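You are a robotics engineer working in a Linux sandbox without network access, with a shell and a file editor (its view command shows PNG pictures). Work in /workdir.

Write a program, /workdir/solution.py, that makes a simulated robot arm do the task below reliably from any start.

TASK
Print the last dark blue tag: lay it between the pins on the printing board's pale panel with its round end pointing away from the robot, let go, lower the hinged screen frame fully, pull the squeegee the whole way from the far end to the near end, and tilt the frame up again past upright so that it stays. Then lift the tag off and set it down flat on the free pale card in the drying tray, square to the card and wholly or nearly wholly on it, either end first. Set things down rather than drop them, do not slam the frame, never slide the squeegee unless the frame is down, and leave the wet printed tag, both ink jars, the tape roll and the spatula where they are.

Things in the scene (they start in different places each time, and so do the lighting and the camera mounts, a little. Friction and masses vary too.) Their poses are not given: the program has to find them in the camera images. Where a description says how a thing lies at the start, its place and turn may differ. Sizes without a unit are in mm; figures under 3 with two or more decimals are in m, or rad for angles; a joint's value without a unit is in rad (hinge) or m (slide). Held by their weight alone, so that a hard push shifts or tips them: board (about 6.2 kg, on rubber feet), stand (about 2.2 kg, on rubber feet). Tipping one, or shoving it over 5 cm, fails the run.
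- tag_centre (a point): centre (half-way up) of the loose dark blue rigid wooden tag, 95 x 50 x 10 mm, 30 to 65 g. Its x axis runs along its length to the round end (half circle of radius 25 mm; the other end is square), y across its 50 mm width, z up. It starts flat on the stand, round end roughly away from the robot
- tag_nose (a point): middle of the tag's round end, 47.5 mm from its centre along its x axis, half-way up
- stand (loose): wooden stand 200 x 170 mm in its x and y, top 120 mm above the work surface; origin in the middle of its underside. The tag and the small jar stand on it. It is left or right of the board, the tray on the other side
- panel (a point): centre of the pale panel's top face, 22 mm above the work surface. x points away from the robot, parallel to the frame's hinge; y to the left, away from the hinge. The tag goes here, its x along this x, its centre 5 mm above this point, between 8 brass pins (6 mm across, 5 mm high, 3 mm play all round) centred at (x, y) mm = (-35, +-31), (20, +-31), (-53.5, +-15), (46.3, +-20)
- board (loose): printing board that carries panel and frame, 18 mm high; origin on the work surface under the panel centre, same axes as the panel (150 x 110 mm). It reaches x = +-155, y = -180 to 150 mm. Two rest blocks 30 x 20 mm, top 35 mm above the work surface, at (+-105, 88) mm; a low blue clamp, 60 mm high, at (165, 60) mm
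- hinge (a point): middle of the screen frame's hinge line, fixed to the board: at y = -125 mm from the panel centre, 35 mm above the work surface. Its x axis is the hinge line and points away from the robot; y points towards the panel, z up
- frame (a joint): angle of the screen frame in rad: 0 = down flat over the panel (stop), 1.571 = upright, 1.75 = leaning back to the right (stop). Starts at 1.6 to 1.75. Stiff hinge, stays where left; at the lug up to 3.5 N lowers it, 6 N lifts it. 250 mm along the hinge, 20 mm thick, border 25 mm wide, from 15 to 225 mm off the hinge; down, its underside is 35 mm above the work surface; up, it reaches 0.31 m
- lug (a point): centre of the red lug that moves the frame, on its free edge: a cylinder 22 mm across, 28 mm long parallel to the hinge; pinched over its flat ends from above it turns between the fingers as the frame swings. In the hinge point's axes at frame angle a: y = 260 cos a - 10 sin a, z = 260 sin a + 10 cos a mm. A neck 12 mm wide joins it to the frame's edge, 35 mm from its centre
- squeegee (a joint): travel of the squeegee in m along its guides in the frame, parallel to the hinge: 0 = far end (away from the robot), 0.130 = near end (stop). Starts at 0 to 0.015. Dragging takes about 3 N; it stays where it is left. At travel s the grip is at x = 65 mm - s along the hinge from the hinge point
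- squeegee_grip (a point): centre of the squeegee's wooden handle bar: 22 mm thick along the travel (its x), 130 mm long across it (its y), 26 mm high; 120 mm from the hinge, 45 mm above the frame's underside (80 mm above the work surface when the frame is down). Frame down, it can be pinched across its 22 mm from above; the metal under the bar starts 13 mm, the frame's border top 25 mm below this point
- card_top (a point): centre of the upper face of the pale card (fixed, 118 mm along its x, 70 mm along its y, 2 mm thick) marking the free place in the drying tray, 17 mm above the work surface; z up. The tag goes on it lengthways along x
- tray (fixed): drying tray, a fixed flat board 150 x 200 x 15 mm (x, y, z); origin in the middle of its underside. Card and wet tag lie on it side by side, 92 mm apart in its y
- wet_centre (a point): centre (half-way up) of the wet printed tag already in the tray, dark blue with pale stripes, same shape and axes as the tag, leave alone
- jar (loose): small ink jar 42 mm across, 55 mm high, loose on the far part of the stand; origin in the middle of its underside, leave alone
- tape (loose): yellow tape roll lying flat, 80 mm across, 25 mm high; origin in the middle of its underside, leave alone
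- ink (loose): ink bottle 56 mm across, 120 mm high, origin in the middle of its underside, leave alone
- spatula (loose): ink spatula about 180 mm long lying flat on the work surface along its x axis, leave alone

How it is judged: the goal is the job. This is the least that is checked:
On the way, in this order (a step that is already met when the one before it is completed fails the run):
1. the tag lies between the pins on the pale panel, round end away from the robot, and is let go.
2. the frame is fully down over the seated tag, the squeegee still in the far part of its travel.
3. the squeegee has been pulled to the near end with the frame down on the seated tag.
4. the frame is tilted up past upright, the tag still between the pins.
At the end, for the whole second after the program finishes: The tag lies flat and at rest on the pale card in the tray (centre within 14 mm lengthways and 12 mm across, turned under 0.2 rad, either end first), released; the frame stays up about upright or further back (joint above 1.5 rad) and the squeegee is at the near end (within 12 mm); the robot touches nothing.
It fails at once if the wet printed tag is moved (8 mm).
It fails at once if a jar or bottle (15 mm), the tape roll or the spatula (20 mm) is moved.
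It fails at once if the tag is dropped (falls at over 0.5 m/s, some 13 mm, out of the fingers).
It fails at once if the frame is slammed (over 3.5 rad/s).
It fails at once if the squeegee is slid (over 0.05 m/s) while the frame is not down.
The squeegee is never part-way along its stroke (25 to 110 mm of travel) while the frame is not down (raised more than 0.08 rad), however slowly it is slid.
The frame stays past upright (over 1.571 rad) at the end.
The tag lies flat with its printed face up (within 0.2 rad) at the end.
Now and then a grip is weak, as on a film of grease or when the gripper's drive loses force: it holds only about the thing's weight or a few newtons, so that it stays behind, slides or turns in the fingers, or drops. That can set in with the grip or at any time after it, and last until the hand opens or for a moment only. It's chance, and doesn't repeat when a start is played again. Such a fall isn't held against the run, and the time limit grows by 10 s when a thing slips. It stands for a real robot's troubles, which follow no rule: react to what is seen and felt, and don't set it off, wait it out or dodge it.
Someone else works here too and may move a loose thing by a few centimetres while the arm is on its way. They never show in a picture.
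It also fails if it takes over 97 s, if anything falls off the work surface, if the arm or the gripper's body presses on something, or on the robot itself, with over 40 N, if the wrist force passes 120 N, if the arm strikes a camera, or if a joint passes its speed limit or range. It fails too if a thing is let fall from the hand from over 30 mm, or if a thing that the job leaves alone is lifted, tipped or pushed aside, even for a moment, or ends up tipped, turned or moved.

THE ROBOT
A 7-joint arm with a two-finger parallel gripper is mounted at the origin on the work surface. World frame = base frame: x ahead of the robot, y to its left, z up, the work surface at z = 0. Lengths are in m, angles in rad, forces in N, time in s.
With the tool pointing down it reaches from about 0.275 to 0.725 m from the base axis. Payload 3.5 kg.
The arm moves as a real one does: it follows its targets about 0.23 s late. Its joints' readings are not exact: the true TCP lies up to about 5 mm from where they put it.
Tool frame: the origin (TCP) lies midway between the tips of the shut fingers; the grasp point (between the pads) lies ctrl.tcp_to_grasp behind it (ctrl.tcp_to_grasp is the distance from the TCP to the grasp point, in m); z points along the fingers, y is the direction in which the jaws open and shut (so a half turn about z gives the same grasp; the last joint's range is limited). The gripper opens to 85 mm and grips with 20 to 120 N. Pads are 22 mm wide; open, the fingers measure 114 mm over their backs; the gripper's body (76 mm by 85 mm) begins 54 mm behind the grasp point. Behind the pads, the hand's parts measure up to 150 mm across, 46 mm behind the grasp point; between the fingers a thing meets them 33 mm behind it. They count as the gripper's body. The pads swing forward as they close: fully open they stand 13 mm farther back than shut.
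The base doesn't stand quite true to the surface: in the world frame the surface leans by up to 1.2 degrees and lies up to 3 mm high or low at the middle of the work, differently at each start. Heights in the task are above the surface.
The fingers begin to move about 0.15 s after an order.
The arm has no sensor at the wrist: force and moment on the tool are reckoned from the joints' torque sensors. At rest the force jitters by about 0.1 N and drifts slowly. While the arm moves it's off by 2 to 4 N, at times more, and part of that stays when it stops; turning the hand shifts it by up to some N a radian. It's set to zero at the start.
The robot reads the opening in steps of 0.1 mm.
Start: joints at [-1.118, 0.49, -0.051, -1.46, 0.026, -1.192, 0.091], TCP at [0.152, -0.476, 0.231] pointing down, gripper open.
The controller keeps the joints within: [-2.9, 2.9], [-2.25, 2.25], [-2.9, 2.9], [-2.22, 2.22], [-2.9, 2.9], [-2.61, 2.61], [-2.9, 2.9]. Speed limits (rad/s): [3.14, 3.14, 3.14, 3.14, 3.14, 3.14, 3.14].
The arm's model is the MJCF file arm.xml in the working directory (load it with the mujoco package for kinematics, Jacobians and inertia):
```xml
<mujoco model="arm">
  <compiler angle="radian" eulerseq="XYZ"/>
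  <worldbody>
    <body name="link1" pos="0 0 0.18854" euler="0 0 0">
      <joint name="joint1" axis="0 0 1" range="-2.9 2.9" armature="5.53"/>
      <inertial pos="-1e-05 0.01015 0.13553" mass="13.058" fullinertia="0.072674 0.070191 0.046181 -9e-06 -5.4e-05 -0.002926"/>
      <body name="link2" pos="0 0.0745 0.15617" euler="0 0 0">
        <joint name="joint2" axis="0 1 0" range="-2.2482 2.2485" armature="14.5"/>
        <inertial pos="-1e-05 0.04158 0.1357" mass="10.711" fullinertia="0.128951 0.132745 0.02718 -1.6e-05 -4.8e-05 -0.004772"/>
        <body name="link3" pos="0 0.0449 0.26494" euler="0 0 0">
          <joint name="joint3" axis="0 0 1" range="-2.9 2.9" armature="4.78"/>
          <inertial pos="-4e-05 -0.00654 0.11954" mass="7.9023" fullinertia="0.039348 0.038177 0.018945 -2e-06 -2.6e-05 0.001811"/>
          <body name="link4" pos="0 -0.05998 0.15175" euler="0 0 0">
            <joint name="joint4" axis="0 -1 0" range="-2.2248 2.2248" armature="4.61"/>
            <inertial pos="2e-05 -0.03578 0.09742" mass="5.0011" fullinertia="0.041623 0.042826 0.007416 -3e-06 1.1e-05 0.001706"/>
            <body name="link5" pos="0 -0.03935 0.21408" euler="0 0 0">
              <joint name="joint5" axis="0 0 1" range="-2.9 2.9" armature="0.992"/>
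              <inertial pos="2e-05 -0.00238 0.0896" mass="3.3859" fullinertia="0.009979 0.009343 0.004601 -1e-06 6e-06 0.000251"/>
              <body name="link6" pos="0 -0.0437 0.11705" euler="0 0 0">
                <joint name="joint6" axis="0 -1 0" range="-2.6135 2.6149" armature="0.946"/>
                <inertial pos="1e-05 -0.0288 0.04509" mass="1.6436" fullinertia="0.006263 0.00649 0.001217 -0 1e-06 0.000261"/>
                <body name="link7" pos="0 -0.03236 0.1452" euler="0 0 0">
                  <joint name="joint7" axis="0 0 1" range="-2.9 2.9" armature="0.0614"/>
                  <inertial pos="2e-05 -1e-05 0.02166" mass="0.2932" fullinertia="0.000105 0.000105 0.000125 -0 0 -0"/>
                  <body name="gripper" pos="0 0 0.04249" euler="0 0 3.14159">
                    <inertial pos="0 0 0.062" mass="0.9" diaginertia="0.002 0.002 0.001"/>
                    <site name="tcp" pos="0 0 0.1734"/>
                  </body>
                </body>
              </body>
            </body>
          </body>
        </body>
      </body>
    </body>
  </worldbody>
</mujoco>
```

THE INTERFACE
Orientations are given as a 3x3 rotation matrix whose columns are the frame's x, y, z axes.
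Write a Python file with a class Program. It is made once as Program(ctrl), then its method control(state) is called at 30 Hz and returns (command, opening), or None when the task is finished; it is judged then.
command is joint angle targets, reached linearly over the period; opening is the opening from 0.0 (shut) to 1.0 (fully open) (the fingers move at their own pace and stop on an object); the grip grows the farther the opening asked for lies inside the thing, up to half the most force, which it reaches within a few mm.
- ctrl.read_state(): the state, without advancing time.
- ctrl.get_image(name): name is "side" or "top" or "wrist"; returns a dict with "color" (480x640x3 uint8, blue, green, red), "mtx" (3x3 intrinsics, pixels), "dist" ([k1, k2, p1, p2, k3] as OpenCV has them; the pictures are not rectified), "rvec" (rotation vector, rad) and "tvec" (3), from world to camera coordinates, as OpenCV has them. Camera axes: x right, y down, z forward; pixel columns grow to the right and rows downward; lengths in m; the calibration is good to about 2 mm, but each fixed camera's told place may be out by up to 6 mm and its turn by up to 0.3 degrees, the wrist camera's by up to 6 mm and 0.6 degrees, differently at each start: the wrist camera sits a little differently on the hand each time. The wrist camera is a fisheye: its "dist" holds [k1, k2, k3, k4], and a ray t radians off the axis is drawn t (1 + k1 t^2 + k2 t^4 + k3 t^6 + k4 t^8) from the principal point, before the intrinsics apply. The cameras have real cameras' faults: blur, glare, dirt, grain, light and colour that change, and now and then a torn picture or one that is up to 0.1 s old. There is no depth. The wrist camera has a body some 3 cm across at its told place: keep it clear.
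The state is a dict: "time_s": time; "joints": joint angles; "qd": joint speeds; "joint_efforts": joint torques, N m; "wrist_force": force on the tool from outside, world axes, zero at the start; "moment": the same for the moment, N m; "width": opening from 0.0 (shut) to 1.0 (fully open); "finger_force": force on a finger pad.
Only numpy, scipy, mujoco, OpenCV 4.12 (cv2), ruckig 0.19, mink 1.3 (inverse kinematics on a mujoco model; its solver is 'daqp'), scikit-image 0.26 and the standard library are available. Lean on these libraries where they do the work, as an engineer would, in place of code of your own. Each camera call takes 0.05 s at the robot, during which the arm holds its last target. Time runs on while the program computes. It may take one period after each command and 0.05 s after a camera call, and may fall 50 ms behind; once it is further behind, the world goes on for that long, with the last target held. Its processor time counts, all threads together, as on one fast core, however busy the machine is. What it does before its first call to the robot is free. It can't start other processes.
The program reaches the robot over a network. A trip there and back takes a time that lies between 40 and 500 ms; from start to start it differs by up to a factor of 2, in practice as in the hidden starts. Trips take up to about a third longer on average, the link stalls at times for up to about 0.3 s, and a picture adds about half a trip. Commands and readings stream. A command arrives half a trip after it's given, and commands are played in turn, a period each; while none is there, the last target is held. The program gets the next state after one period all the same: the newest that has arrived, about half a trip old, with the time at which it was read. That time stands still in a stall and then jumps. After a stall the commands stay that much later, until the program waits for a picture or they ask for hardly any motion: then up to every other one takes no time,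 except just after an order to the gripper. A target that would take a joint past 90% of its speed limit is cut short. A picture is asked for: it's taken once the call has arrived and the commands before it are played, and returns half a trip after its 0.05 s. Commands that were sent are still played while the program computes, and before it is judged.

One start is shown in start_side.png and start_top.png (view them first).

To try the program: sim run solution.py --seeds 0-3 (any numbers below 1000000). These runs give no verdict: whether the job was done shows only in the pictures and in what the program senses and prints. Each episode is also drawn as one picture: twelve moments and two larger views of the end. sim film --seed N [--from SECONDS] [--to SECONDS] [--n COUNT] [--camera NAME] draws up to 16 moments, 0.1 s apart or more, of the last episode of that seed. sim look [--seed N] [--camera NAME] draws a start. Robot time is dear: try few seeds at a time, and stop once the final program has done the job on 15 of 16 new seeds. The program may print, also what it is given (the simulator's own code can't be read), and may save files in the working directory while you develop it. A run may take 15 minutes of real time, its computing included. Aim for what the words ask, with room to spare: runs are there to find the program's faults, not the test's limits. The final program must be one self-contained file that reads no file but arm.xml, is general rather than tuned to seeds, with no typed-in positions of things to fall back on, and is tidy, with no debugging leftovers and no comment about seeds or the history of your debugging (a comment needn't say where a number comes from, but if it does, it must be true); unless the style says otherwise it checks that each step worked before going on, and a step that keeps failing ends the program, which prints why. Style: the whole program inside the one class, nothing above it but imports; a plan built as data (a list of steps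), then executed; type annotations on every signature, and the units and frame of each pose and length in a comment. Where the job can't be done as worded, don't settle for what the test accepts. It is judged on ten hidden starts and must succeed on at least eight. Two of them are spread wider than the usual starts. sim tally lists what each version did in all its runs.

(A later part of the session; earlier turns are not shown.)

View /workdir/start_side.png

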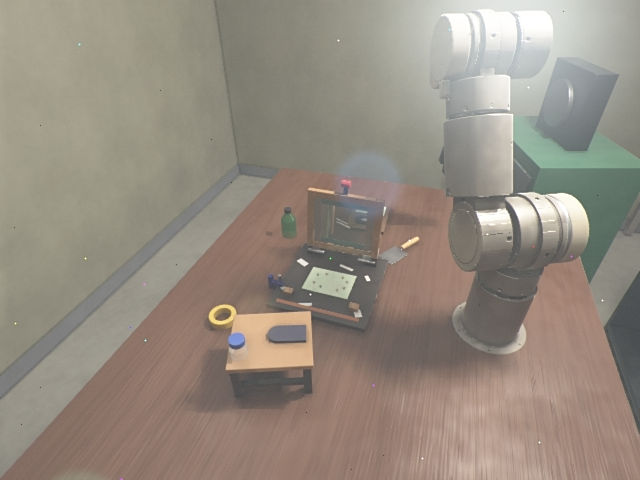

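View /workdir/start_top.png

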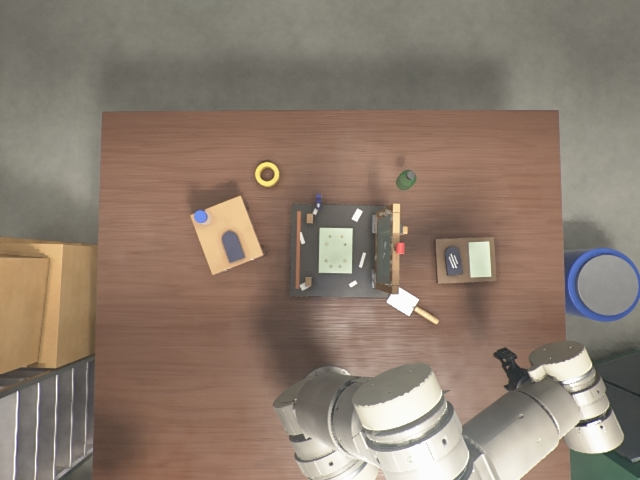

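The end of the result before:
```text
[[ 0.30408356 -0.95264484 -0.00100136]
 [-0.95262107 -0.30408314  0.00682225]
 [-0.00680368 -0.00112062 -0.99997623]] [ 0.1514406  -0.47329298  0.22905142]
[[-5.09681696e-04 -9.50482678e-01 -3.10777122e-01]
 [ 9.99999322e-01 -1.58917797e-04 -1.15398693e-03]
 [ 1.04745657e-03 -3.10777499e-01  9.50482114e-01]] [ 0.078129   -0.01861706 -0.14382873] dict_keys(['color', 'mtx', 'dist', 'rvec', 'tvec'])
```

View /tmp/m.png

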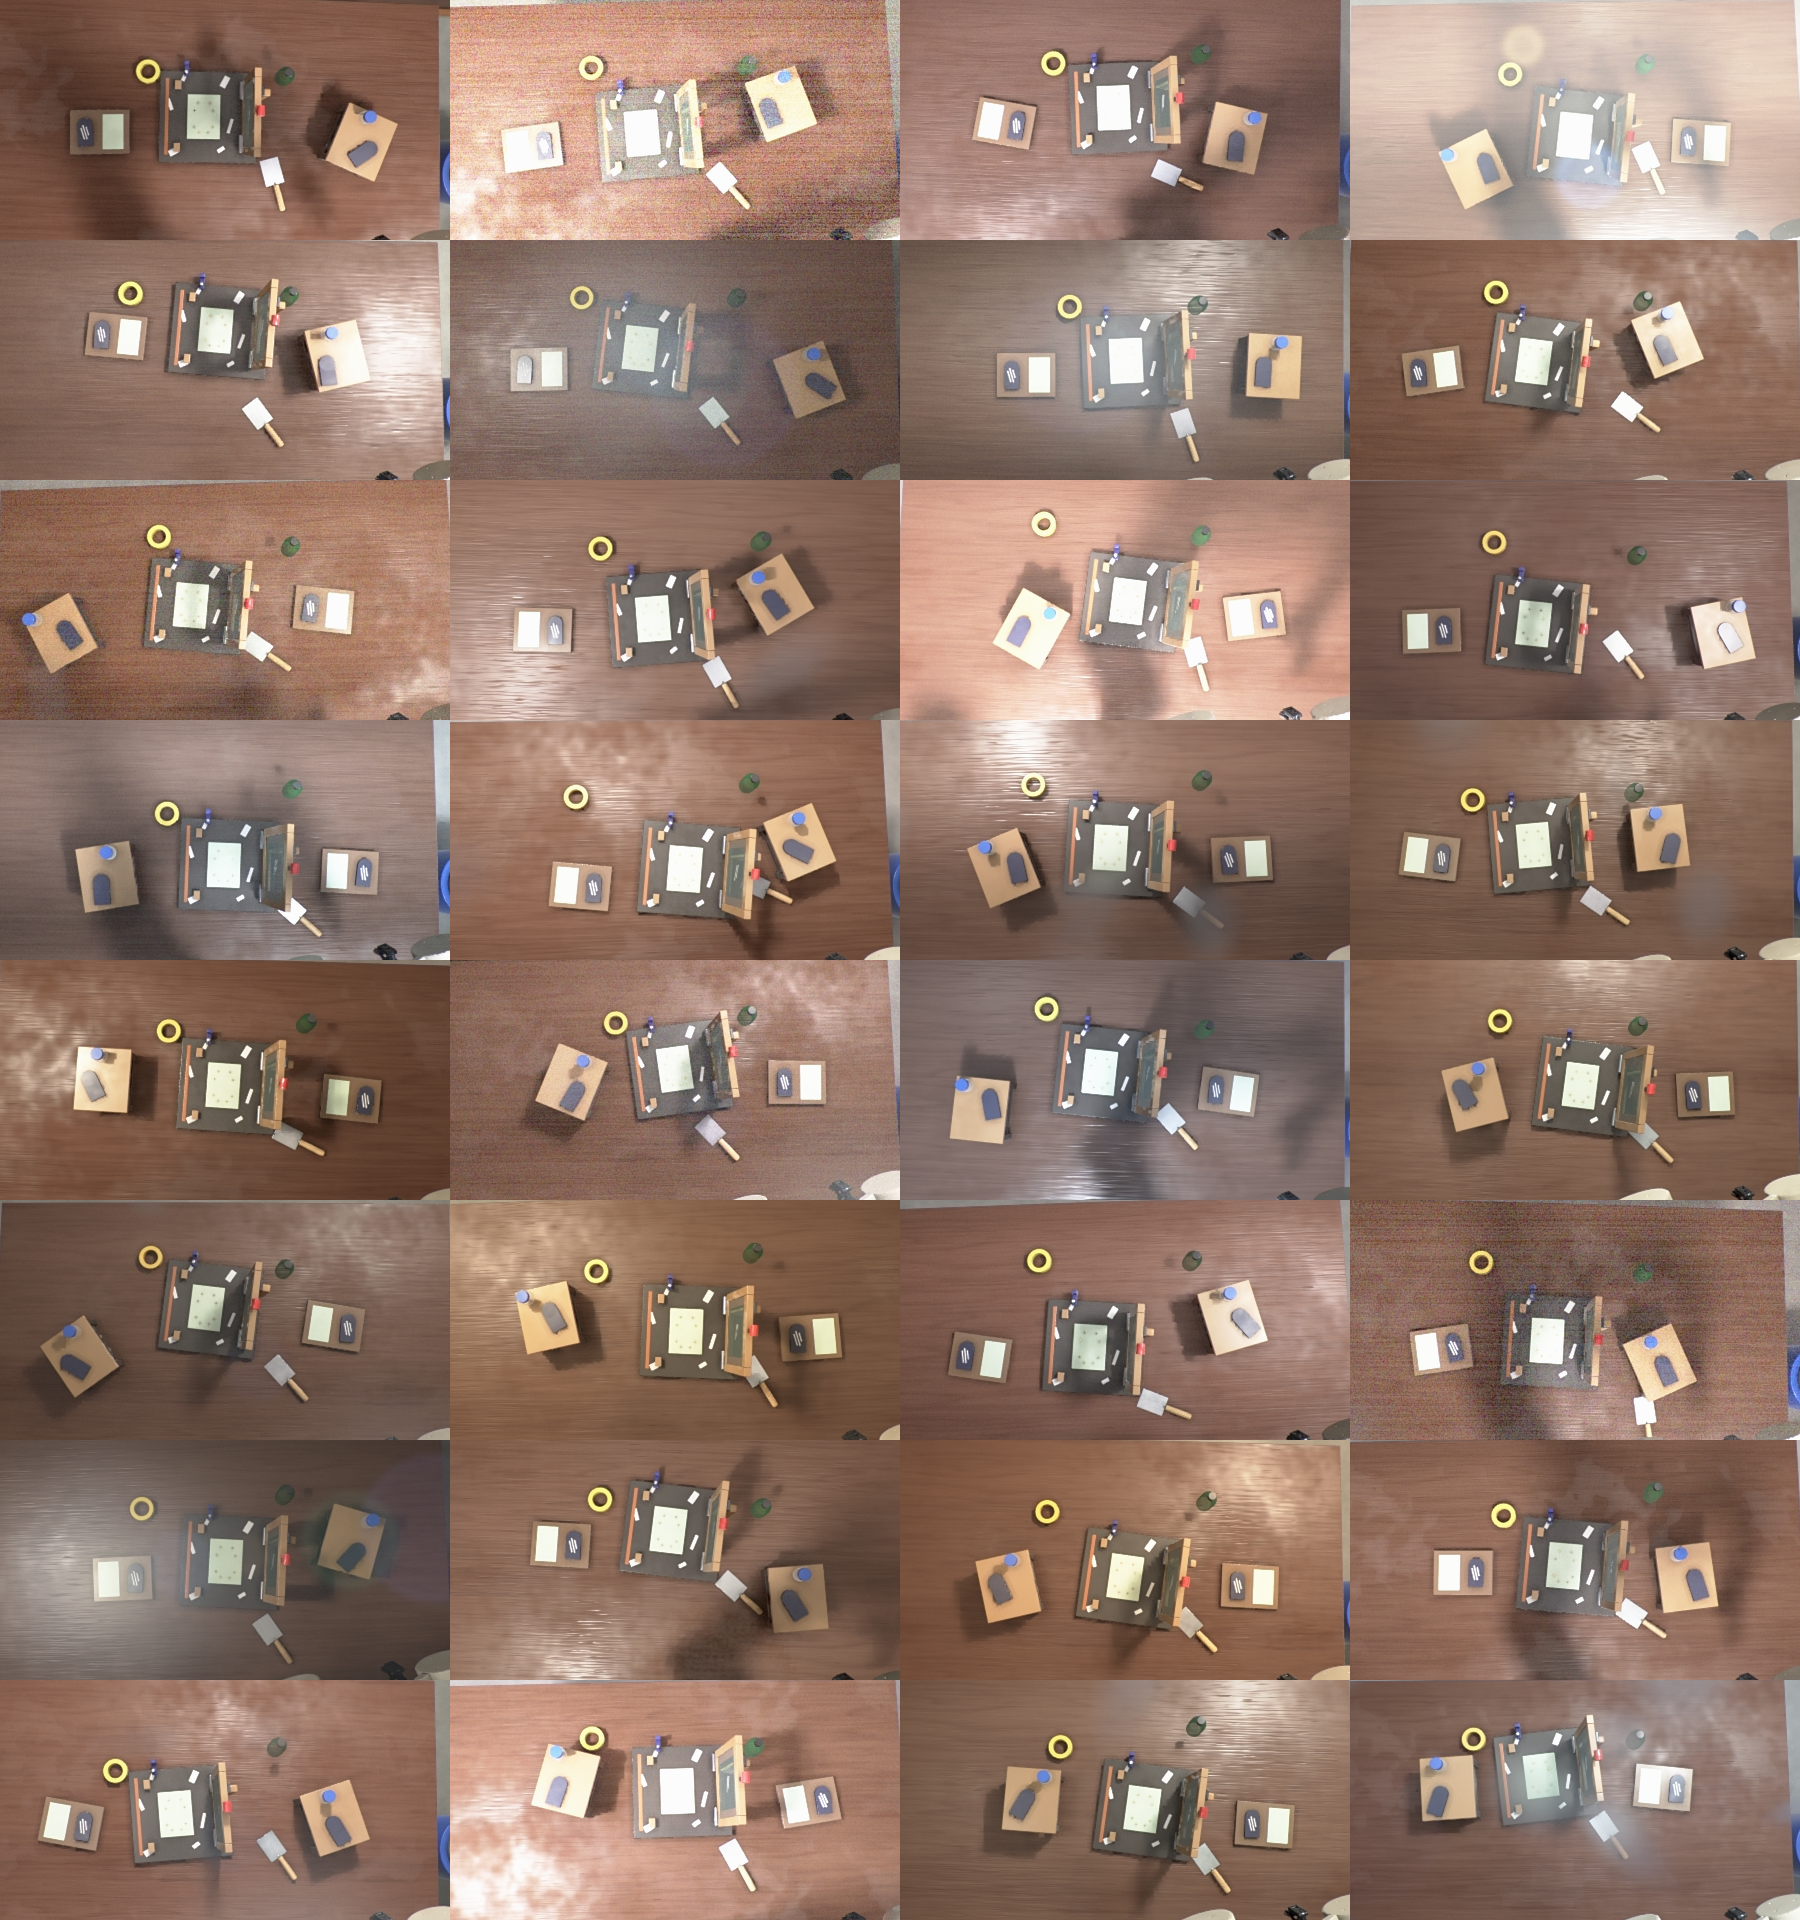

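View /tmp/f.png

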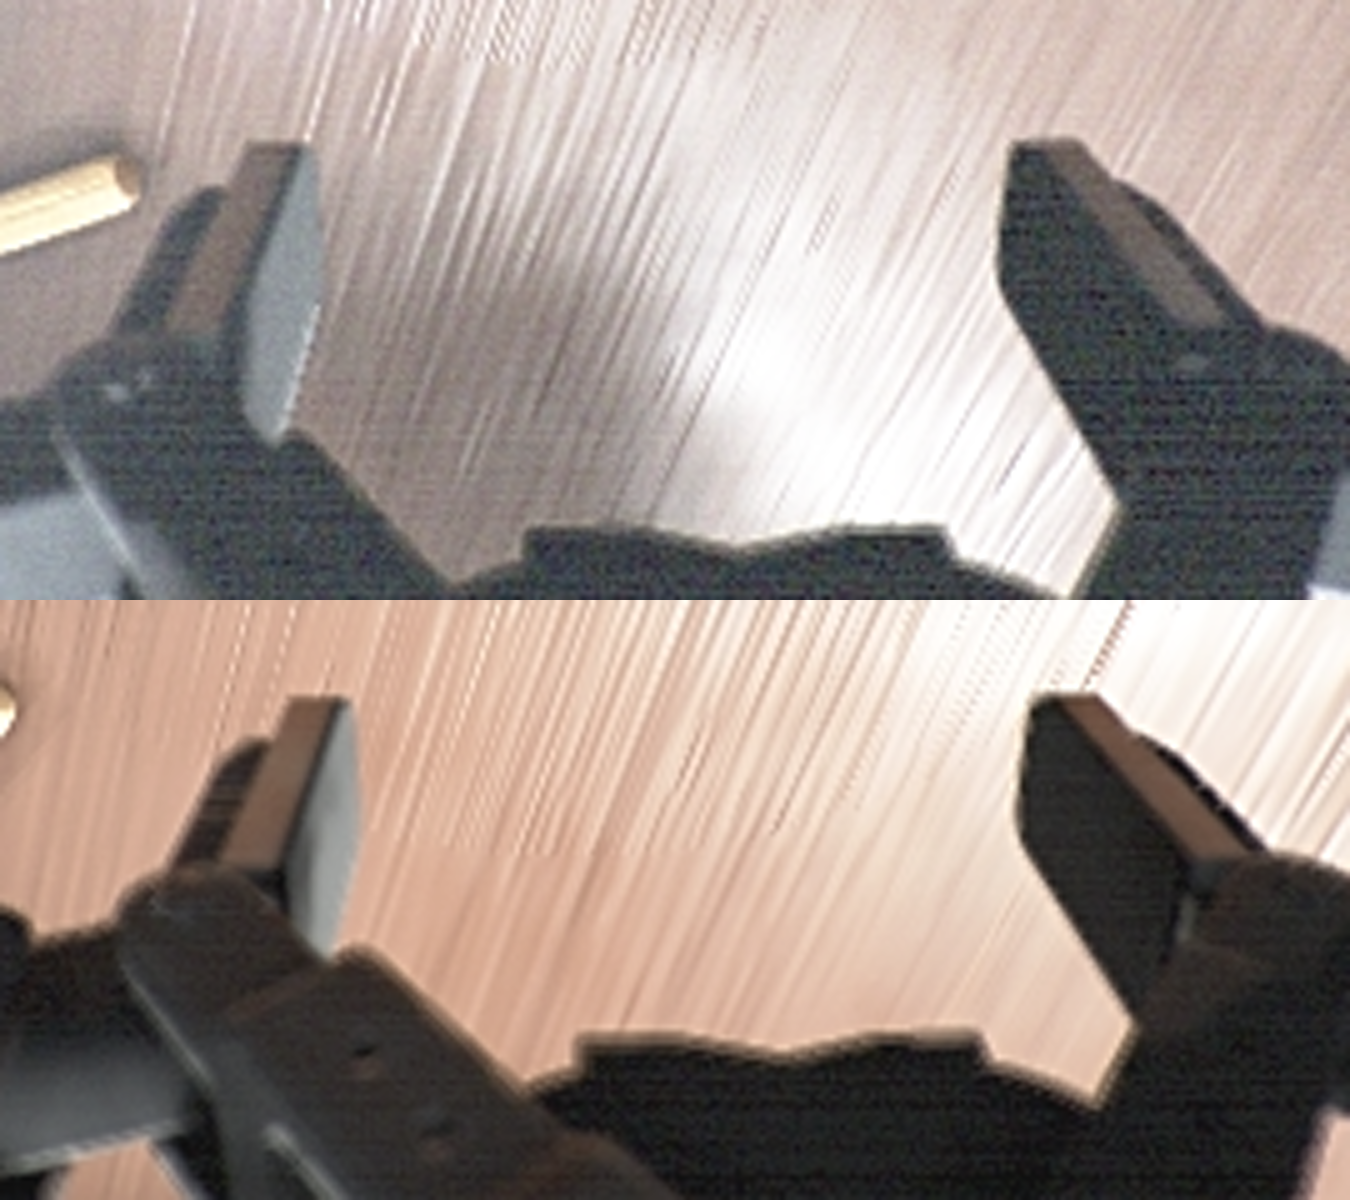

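```bash
cd /workdir; cat > dev/base.py <<'E'
import cv2, mink, mujoco, numpy as np, ruckig, pickle, os, time
from scipy.spatial.transform import Rotation
class Base:
    DT=1/30
    def setup(self,ctrl):
        self.ctrl=ctrl
        self.model=mujoco.MjModel.from_xml_path('/workdir/arm.xml'); self.data=mujoco.MjData(self.model)
        self.ik=mink.Configuration(self.model)
        self.reach=mink.FrameTask('tcp','site',position_cost=1.0,orientation_cost=0.5)
        self.posture=mink.PostureTask(self.model,cost=np.array([0,0,.02,0,0,0,0.]))
        self.posture.set_target(np.zeros(7))
        self.limits=[mink.ConfigurationLimit(self.model)]
        self.state=ctrl.read_state(); self.ik.update(self.state['joints'])
        self.target=self.hand(); self.opening=1.0
    def fk(self,q):
        self.data.qpos[:]=q; mujoco.mj_kinematics(self.model,self.data)
        return self.data.site_xmat[0].reshape(3,3).copy(),self.data.site_xpos[0].copy()
    def hand(self):
        R,p=self.fk(self.state['joints']); return np.r_[p,np.arctan2(R[1,0],R[0,0])]
    def solve(self):
        c,s=np.cos(self.target[3]),np.sin(self.target[3])
        self.reach.set_target(mink.SE3.from_rotation_and_translation(mink.SO3.from_matrix(np.array([[c,s,0],[s,-c,0],[0,0,-1.]])),self.target[:3]))
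        for _ in range(3):
            self.ik.integrate_inplace(mink.solve_ik(self.ik,[self.reach,self.posture],1.0,'daqp',damping=1e-5,limits=self.limits),1.0)
        return self.ik.q
    def control(self,st):
        self.state=st
        try: next(self.gen)
        except StopIteration: return None
        return self.solve(),self.opening
    def move(self,*goals,speed=0.5):
        otg=ruckig.Ruckig(4,self.DT); i=ruckig.InputParameter(4); o=ruckig.OutputParameter(4)
        i.current_position=list(self.target); i.max_velocity=[speed]*3+[1.8]; i.max_acceleration=[1.5]*3+[6]; i.max_jerk=[10]*3+[40]
        i.synchronization=ruckig.Synchronization.Phase
        for k,g in enumerate(goals):
            i.target_position=list(g)
            while True:
                r=otg.update(i,o); o.pass_to_input(i); self.target=np.array(o.new_position); yield
                if r!=ruckig.Result.Working or (k<len(goals)-1 and np.linalg.norm(self.target[:3]-g[:3])<.02): break
    def wait(self,t):
        for _ in range(round(t*30)): yield
    @staticmethod
    def view(im,fish):
        R=cv2.Rodrigues(np.array(im['rvec'],float))[0].T
        return dict(color=im['color'],mtx=np.array(im['mtx']),dist=np.array(im['dist']),R=R,eye=-R@np.ravel(im['tvec']),fish=fish)
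    @staticmethod
    def project(v,P):
        c=(P.reshape(-1,3)-v['eye'])@v['R']; xy=c[:,:2]/np.maximum(c[:,2:],1e-3); r2=(xy**2).sum(1,keepdims=True); k=v['dist']
        if v['fish']:
            r=np.sqrt(r2)+1e-12;t=np.arctan(r); xy=xy*t*np.polyval([*k[::-1],1],t*t)/r
        else: xy=xy*np.polyval([k[4],k[1],k[0],1],r2)
        return (xy*np.diag(v['mtx'])[:2]+v['mtx'][:2,2]).reshape(*P.shape[:-1],2)
    @staticmethod
    def rect(l,w,x=0,y=0,step=.004):
        out=[]
        for s in(-1,1):
            out+=[(x+u,y+s*w/2,0,s) for u in np.linspace(-l/2+.003,l/2-.003,int(l/step))]
            out+=[(x+s*l/2,y+u,s,0) for u in np.linspace(-w/2+.003,w/2-.003,int(w/step))]
        return np.array(out)
    @staticmethod
    def tag():
        out=[(u,s*.025,0,s) for s in(-1,1) for u in np.linspace(-.045,.021,22)]
        out+=[(-.0475,u,-1,0) for u in np.linspace(-.022,.022,16)]
        out+=[(.0225+.025*np.cos(a),.025*np.sin(a),np.cos(a),np.sin(a)) for a in np.linspace(-1.5,1.5,26)]
        return np.array(out)
    def field(self,v,c,half,res):
        gx,gy=np.meshgrid(c[0]+np.arange(-half[0],half[0],res),c[1]+np.arange(-half[1],half[1],res),indexing='ij')
        G=np.dstack([gx,gy,np.full_like(gx,c[2])]); uv=self.project(v,G).astype(np.float32)
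        im=cv2.remap(v['color'],uv,None,cv2.INTER_LINEAR,borderMode=cv2.BORDER_REPLICATE).astype(np.float32)
        im=cv2.GaussianBlur(im,(0,0),0.9)
        dx,dy=cv2.Sobel(im,-1,0,1)/8,cv2.Sobel(im,-1,1,0)/8
        xx,yy,xy=(dx*dx).sum(2),(dy*dy).sum(2),(dx*dy).sum(2); e=xx+yy
        return G,np.dstack([xx-yy,2*xy])/(e+6*np.median(e)+20)[...,None]
    def match(self,G,F,outline,yaws,allow=None):
        res=G[1,0,0]-G[0,0,0]; best=(-1,None)
        h=int(np.linalg.norm(outline[:,:2],axis=1).max()/res)+2
        Fp=cv2.copyMakeBorder(F,h,h,h,h,cv2.BORDER_CONSTANT)
        for a in yaws:
            R=np.array([[np.cos(a),-np.sin(a)],[np.sin(a),np.cos(a)]]); ij=np.rint(outline[:,:2]@R.T/res).astype(int)+h; n=outline[:,2:]@R.T
            T=np.zeros((2*h+1,2*h+1,2),np.float32); np.add.at(T,(ij[:,0],ij[:,1]),np.c_[n[:,0]**2-n[:,1]**2,2*n[:,0]*n[:,1]]/len(n))
            S=cv2.matchTemplate(Fp,T,cv2.TM_CCORR)
            if allow is not None: S=S*allow
            k=np.unravel_index(S.argmax(),S.shape)
            if S[k]>best[0]: best=(float(S[k]),np.r_[G[k],a])
        return best
    def survey(self,v):
        G,F=self.field(v,(.5,0,.02),(.33,.68),.003)
        bo=np.vstack([self.rect(.15,.11),self.rect(.31,.33,0,-.015,.02)])
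        sb,b=self.match(G,F,bo,np.arange(-.36,.37,.04))
        r=[]
        for s in(-1,1):
            o=np.vstack([self.rect(.118,.07),self.rect(.15,.2,0,s*.046,.008),self.tag()[:44]+[0,s*.092,0,0]])
            r.append((*self.match(G,F,o,np.arange(-.36,.37,.06),abs(G[...,1]-b[1])>.2),s,o))
        sc,c,s,o=max(r,key=lambda x:x[0])
        side=np.sign(b[1]-c[1])
        G,F=self.field(v,(.5,b[1]+side*.43,.12),(.33,.28),.003)
        ss,st=self.match(G,F,self.rect(.2,.17),np.arange(-.9,.91,.05))
        G,F=self.field(v,(*st[:2],.128),(.13,.13),.002)
        sg,t=self.match(G,F,self.tag(),np.arange(-1.6,1.61,.07),np.linalg.norm(G[...,:2]-st[:2],axis=2)<.08)
        return dict(board=(sb,b,bo),card=(sc,c,o),stand=(ss,st,self.rect(.2,.17)),tag=(sg,t,self.tag()))
def place(pose,o):
    a=pose[3];R=np.array([[np.cos(a),-np.sin(a)],[np.sin(a),np.cos(a)]]);return np.c_[o[:,:2]@R.T+pose[:2],np.full(len(o),pose[2])]
E
cat > dev/t1.py <<'E'
import sys;sys.path.insert(0,'dev')
from base import *
cv2.setNumThreads(1)
np.set_printoptions(precision=3,suppress=True)
d=pickle.load(open('dev/p0.pkl','rb'));B=Base();ims=[]
for i in range(40):
    v=B.view(d['top'],False);v['color']=cv2.imread(f'dev/looks/top_{i}.png');t=time.time();r=B.survey(v)
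    print(i,round(time.time()-t,2),*[f'{k} {s:.2f} {p}' for k,(s,p,o) in r.items()])
    im=v['color'].copy()
    for s,p,o in r.values():
        for u in np.rint(B.project(v,place(p,o))).astype(int): im[u[1],u[0]]=(0,200,0)
    ims.append(im[150:340,120:560])
cv2.imwrite('/tmp/m.png',np.vstack([np.hstack(ims[i:i+4]) for i in range(0,40,4)]))
E
python dev/t1.py
```

View /tmp/m.png

```text
0 0.92 board 0.79 [0.497 0.028 0.02  0.08 ] card 0.85 [ 0.434 -0.377  0.02   0.12 ] stand 0.86 [0.53  0.436 0.12  0.4  ] tag 0.84 [0.486 0.46  0.128 0.29 ]
1 0.85 board 0.81 [ 0.518  0.04   0.02  -0.08 ] card 0.77 [ 0.47  -0.329  0.02   0.12 ] stand 0.92 [ 0.41   0.319  0.12  -0.1  ] tag 0.87 [0.402 0.341 0.128 0.15 ]
2 0.98 board 0.72 [ 0.536 -0.05   0.02  -0.08 ] card 0.63 [ 0.5  -0.44  0.02 -0.12] stand 0.92 [ 0.488  0.28   0.12  -0.3  ] tag 0.72 [ 0.464  0.294  0.128 -0.48 ]
3 1.06 board 0.80 [ 0.632  0.082  0.02  -0.04 ] card 0.78 [ 0.572  0.382  0.02  -0.18 ] stand 0.94 [ 0.398 -0.424  0.12   0.1  ] tag 0.79 [ 0.414 -0.452  0.128 -0.13 ]
4 0.91 board 0.77 [0.554 0.01  0.02  0.08 ] card 0.86 [ 0.494 -0.467  0.02  -0.18 ] stand 0.93 [0.569 0.322 0.12  0.   ] tag 0.91 [ 0.535  0.356  0.128 -0.13 ]
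5 0.98 board 0.79 [ 0.533  0.046  0.02  -0.04 ] card 0.78 [ 0.506 -0.428  0.02   0.   ] stand 0.92 [ 0.509  0.352  0.12  -0.25 ] tag 0.80 [ 0.485  0.364  0.128 -0.13 ]
6 0.81 board 0.71 [ 0.467 -0.008  0.02  -0.08 ] card 0.76 [ 0.449 -0.497  0.02  -0.06 ] stand 0.93 [0.476 0.301 0.12  0.05 ] tag 0.80 [ 0.464  0.267  0.128 -0.06 ]
7 0.83 board 0.84 [ 0.536  0.04   0.02  -0.12 ] card 0.88 [ 0.491  0.445  0.02  -0.06 ] stand 0.95 [ 0.515 -0.427  0.12   0.25 ] tag 0.79 [ 0.491 -0.437  0.128  0.29 ]
8 0.82 board 0.74 [ 0.563  0.037  0.02  -0.   ] card 0.82 [0.512 0.34  0.02  0.   ] stand 0.87 [ 0.47  -0.454  0.12  -0.4  ] tag 0.85 [ 0.438 -0.456  0.128 -1.04 ]
9 0.82 board 0.60 [0.506 0.076 0.02  0.08 ] card 0.38 [0.455 0.493 0.02  0.12 ] stand 0.83 [ 0.59  -0.361  0.12   0.35 ] tag 0.55 [ 0.564 -0.325  0.128  0.36 ]
10 0.82 board 0.75 [0.596 0.001 0.02  0.04 ] card 0.87 [ 0.551  0.418  0.02  -0.18 ] stand 0.91 [ 0.485 -0.37   0.12  -0.25 ] tag 0.83 [ 0.459 -0.372  0.128 -0.13 ]
11 0.82 board 0.68 [ 0.497 -0.035  0.02  -0.08 ] card 0.74 [ 0.47  -0.503  0.02  -0.06 ] stand 0.91 [0.395 0.274 0.12  0.45 ] tag 0.88 [0.399 0.236 0.128 0.36 ]
12 1.11 board 0.78 [ 0.647 -0.005  0.02  -0.08 ] card 0.84 [ 0.629  0.286  0.02  -0.12 ] stand 0.73 [ 0.551 -0.379  0.12   0.2  ] tag 0.75 [ 0.507 -0.345  0.128  0.08 ]
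13 1.02 board 0.67 [ 0.59   0.085  0.02  -0.12 ] card 0.73 [0.521 0.379 0.02  0.   ] stand 0.86 [ 0.479 -0.448  0.12   0.35 ] tag 0.72 [ 0.461 -0.476  0.128  0.99 ]
14 0.99 board 0.75 [ 0.548 -0.041  0.02   0.04 ] card 0.86 [0.503 0.253 0.02  0.   ] stand 0.91 [ 0.521 -0.493  0.12  -0.1  ] tag 0.82 [ 0.501 -0.455  0.128 -0.06 ]
15 0.82 board 0.81 [ 0.545  0.103  0.02  -0.12 ] card 0.84 [0.524 0.4   0.02  0.12 ] stand 0.93 [ 0.602 -0.319  0.12   0.35 ] tag 0.78 [ 0.572 -0.307  0.128  0.43 ]
16 0.84 board 0.73 [ 0.533  0.082  0.02  -0.08 ] card 0.73 [ 0.509 -0.41   0.02  -0.12 ] stand 0.86 [0.443 0.481 0.12  0.5  ] tag 0.80 [0.441 0.451 0.128 0.64 ]
17 0.83 board 0.75 [0.488 0.04  0.02  0.08 ] card 0.73 [ 0.455  0.457  0.02  -0.06 ] stand 0.93 [ 0.557 -0.343  0.12   0.5  ] tag 0.81 [ 0.529 -0.337  0.128  0.64 ]
18 0.82 board 0.74 [ 0.548 -0.044  0.02  -0.12 ] card 0.79 [ 0.488 -0.422  0.02   0.12 ] stand 0.90 [ 0.458  0.256  0.12  -0.5  ] tag 0.89 [ 0.45   0.29   0.128 -0.48 ]
19 0.84 board 0.79 [ 0.47   0.106  0.02  -0.12 ] card 0.81 [0.449 0.496 0.02  0.06 ] stand 0.86 [ 0.437 -0.49   0.12   0.2  ] tag 0.73 [ 0.427 -0.5    0.128  0.5  ]
20 1.0 board 0.72 [ 0.464 -0.032  0.02  -0.04 ] card 0.77 [ 0.443 -0.407  0.02  -0.06 ] stand 0.94 [0.431 0.334 0.12  0.15 ] tag 0.80 [0.393 0.346 0.128 0.08 ]
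21 0.79 board 0.76 [ 0.455 -0.068  0.02  -0.08 ] card 0.87 [ 0.401  0.328  0.02  -0.06 ] stand 0.93 [ 0.533 -0.418  0.12   0.35 ] tag 0.89 [ 0.507 -0.408  0.128  1.13 ]
22 1.0 board 0.79 [ 0.524  0.016  0.02  -0.04 ] card 0.83 [ 0.485 -0.47   0.02   0.06 ] stand 0.93 [0.458 0.343 0.12  0.4  ] tag 0.83 [0.458 0.299 0.128 0.22 ]
23 0.94 board 0.79 [0.536 0.1   0.02  0.08 ] card 0.85 [ 0.503  0.502  0.02  -0.12 ] stand 0.91 [ 0.548 -0.295  0.12   0.1  ] tag 0.83 [ 0.514 -0.325  0.128 -0.27 ]
24 0.84 board 0.79 [ 0.533 -0.029  0.02  -0.08 ] card 0.79 [ 0.488 -0.41   0.02  -0.12 ] stand 0.94 [ 0.548  0.349  0.12  -0.05 ] tag 0.63 [0.528 0.381 0.128 0.43 ]
25 0.84 board 0.79 [ 0.59  -0.035  0.02   0.12 ] card 0.82 [ 0.539 -0.491  0.02   0.   ] stand 0.92 [ 0.539  0.289  0.12  -0.4  ] tag 0.80 [ 0.495  0.281  0.128 -0.48 ]
26 0.82 board 0.77 [ 0.575  0.049  0.02  -0.08 ] card 0.74 [ 0.503 -0.428  0.02  -0.12 ] stand 0.92 [ 0.452  0.418  0.12  -0.1  ] tag 0.92 [0.472 0.38  0.128 0.15 ]
27 0.84 board 0.75 [ 0.533 -0.053  0.02  -0.12 ] card 0.79 [ 0.5   -0.518  0.02   0.06 ] stand 0.95 [0.5   0.277 0.12  0.25 ] tag 0.69 [0.502 0.311 0.128 0.57 ]
28 0.83 board 0.77 [ 0.593  0.025  0.02  -0.12 ] card 0.84 [ 0.536 -0.353  0.02  -0.18 ] stand 0.89 [0.434 0.421 0.12  0.6  ] tag 0.83 [0.402 0.433 0.128 1.06 ]
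29 0.86 board 0.76 [ 0.512 -0.071  0.02  -0.04 ] card 0.85 [ 0.491 -0.533  0.02   0.06 ] stand 0.89 [0.554 0.367 0.12  0.2  ] tag 0.69 [0.558 0.345 0.128 0.5  ]
30 0.83 board 0.82 [ 0.461  0.085  0.02  -0.08 ] card 0.82 [ 0.422  0.409  0.02  -0.12 ] stand 0.93 [ 0.548 -0.367  0.12   0.25 ] tag 0.74 [ 0.534 -0.403  0.128  0.71 ]
31 0.84 board 0.70 [ 0.479  0.058  0.02  -0.08 ] card 0.77 [0.449 0.46  0.02  0.12 ] stand 0.81 [ 0.41  -0.292  0.12   0.4  ] tag 0.82 [ 0.386 -0.306  0.128  0.43 ]
32 0.92 board 0.71 [ 0.545 -0.035  0.02  -0.04 ] card 0.74 [0.488 0.358 0.02  0.06 ] stand 0.88 [ 0.596 -0.427  0.12  -0.3  ] tag 0.82 [ 0.55  -0.425  0.128 -0.76 ]
33 1.01 board 0.81 [ 0.65  -0.014  0.02  -0.12 ] card 0.88 [ 0.608  0.397  0.02  -0.06 ] stand 0.90 [ 0.422 -0.412  0.12   0.05 ] tag 0.70 [ 0.402 -0.392  0.128  0.57 ]
34 1.04 board 0.80 [ 0.491 -0.035  0.02  -0.12 ] card 0.78 [ 0.458 -0.494  0.02  -0.06 ] stand 0.94 [0.464 0.331 0.12  0.2  ] tag 0.73 [0.458 0.355 0.128 0.43 ]
35 0.84 board 0.81 [ 0.53   0.001  0.02  -0.08 ] card 0.90 [0.509 0.388 0.02  0.   ] stand 0.95 [ 0.485 -0.376  0.12   0.1  ] tag 0.91 [ 0.465 -0.404  0.128  0.29 ]
36 0.89 board 0.85 [0.506 0.13  0.02  0.08 ] card 0.89 [ 0.482  0.532  0.02  -0.18 ] stand 0.93 [ 0.485 -0.37   0.12   0.3  ] tag 0.83 [ 0.445 -0.374  0.128  0.5  ]
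37 1.01 board 0.73 [ 0.581 -0.044  0.02   0.04 ] card 0.81 [ 0.53  -0.437  0.02   0.18 ] stand 0.89 [ 0.605  0.307  0.12  -0.25 ] tag 0.82 [ 0.573  0.329  0.128 -0.34 ]
38 0.88 board 0.80 [ 0.521 -0.092  0.02  -0.16 ] card 0.80 [ 0.461 -0.548  0.02  -0.06 ] stand 0.93 [ 0.545  0.259  0.12  -0.1  ] tag 0.77 [ 0.529  0.283  0.128 -0.48 ]
39 1.07 board 0.76 [0.635 0.079 0.02  0.12 ] card 0.76 [ 0.596 -0.287  0.02  -0.12 ] stand 0.94 [0.584 0.364 0.12  0.05 ] tag 0.87 [ 0.542  0.39   0.128 -0.27 ]
```

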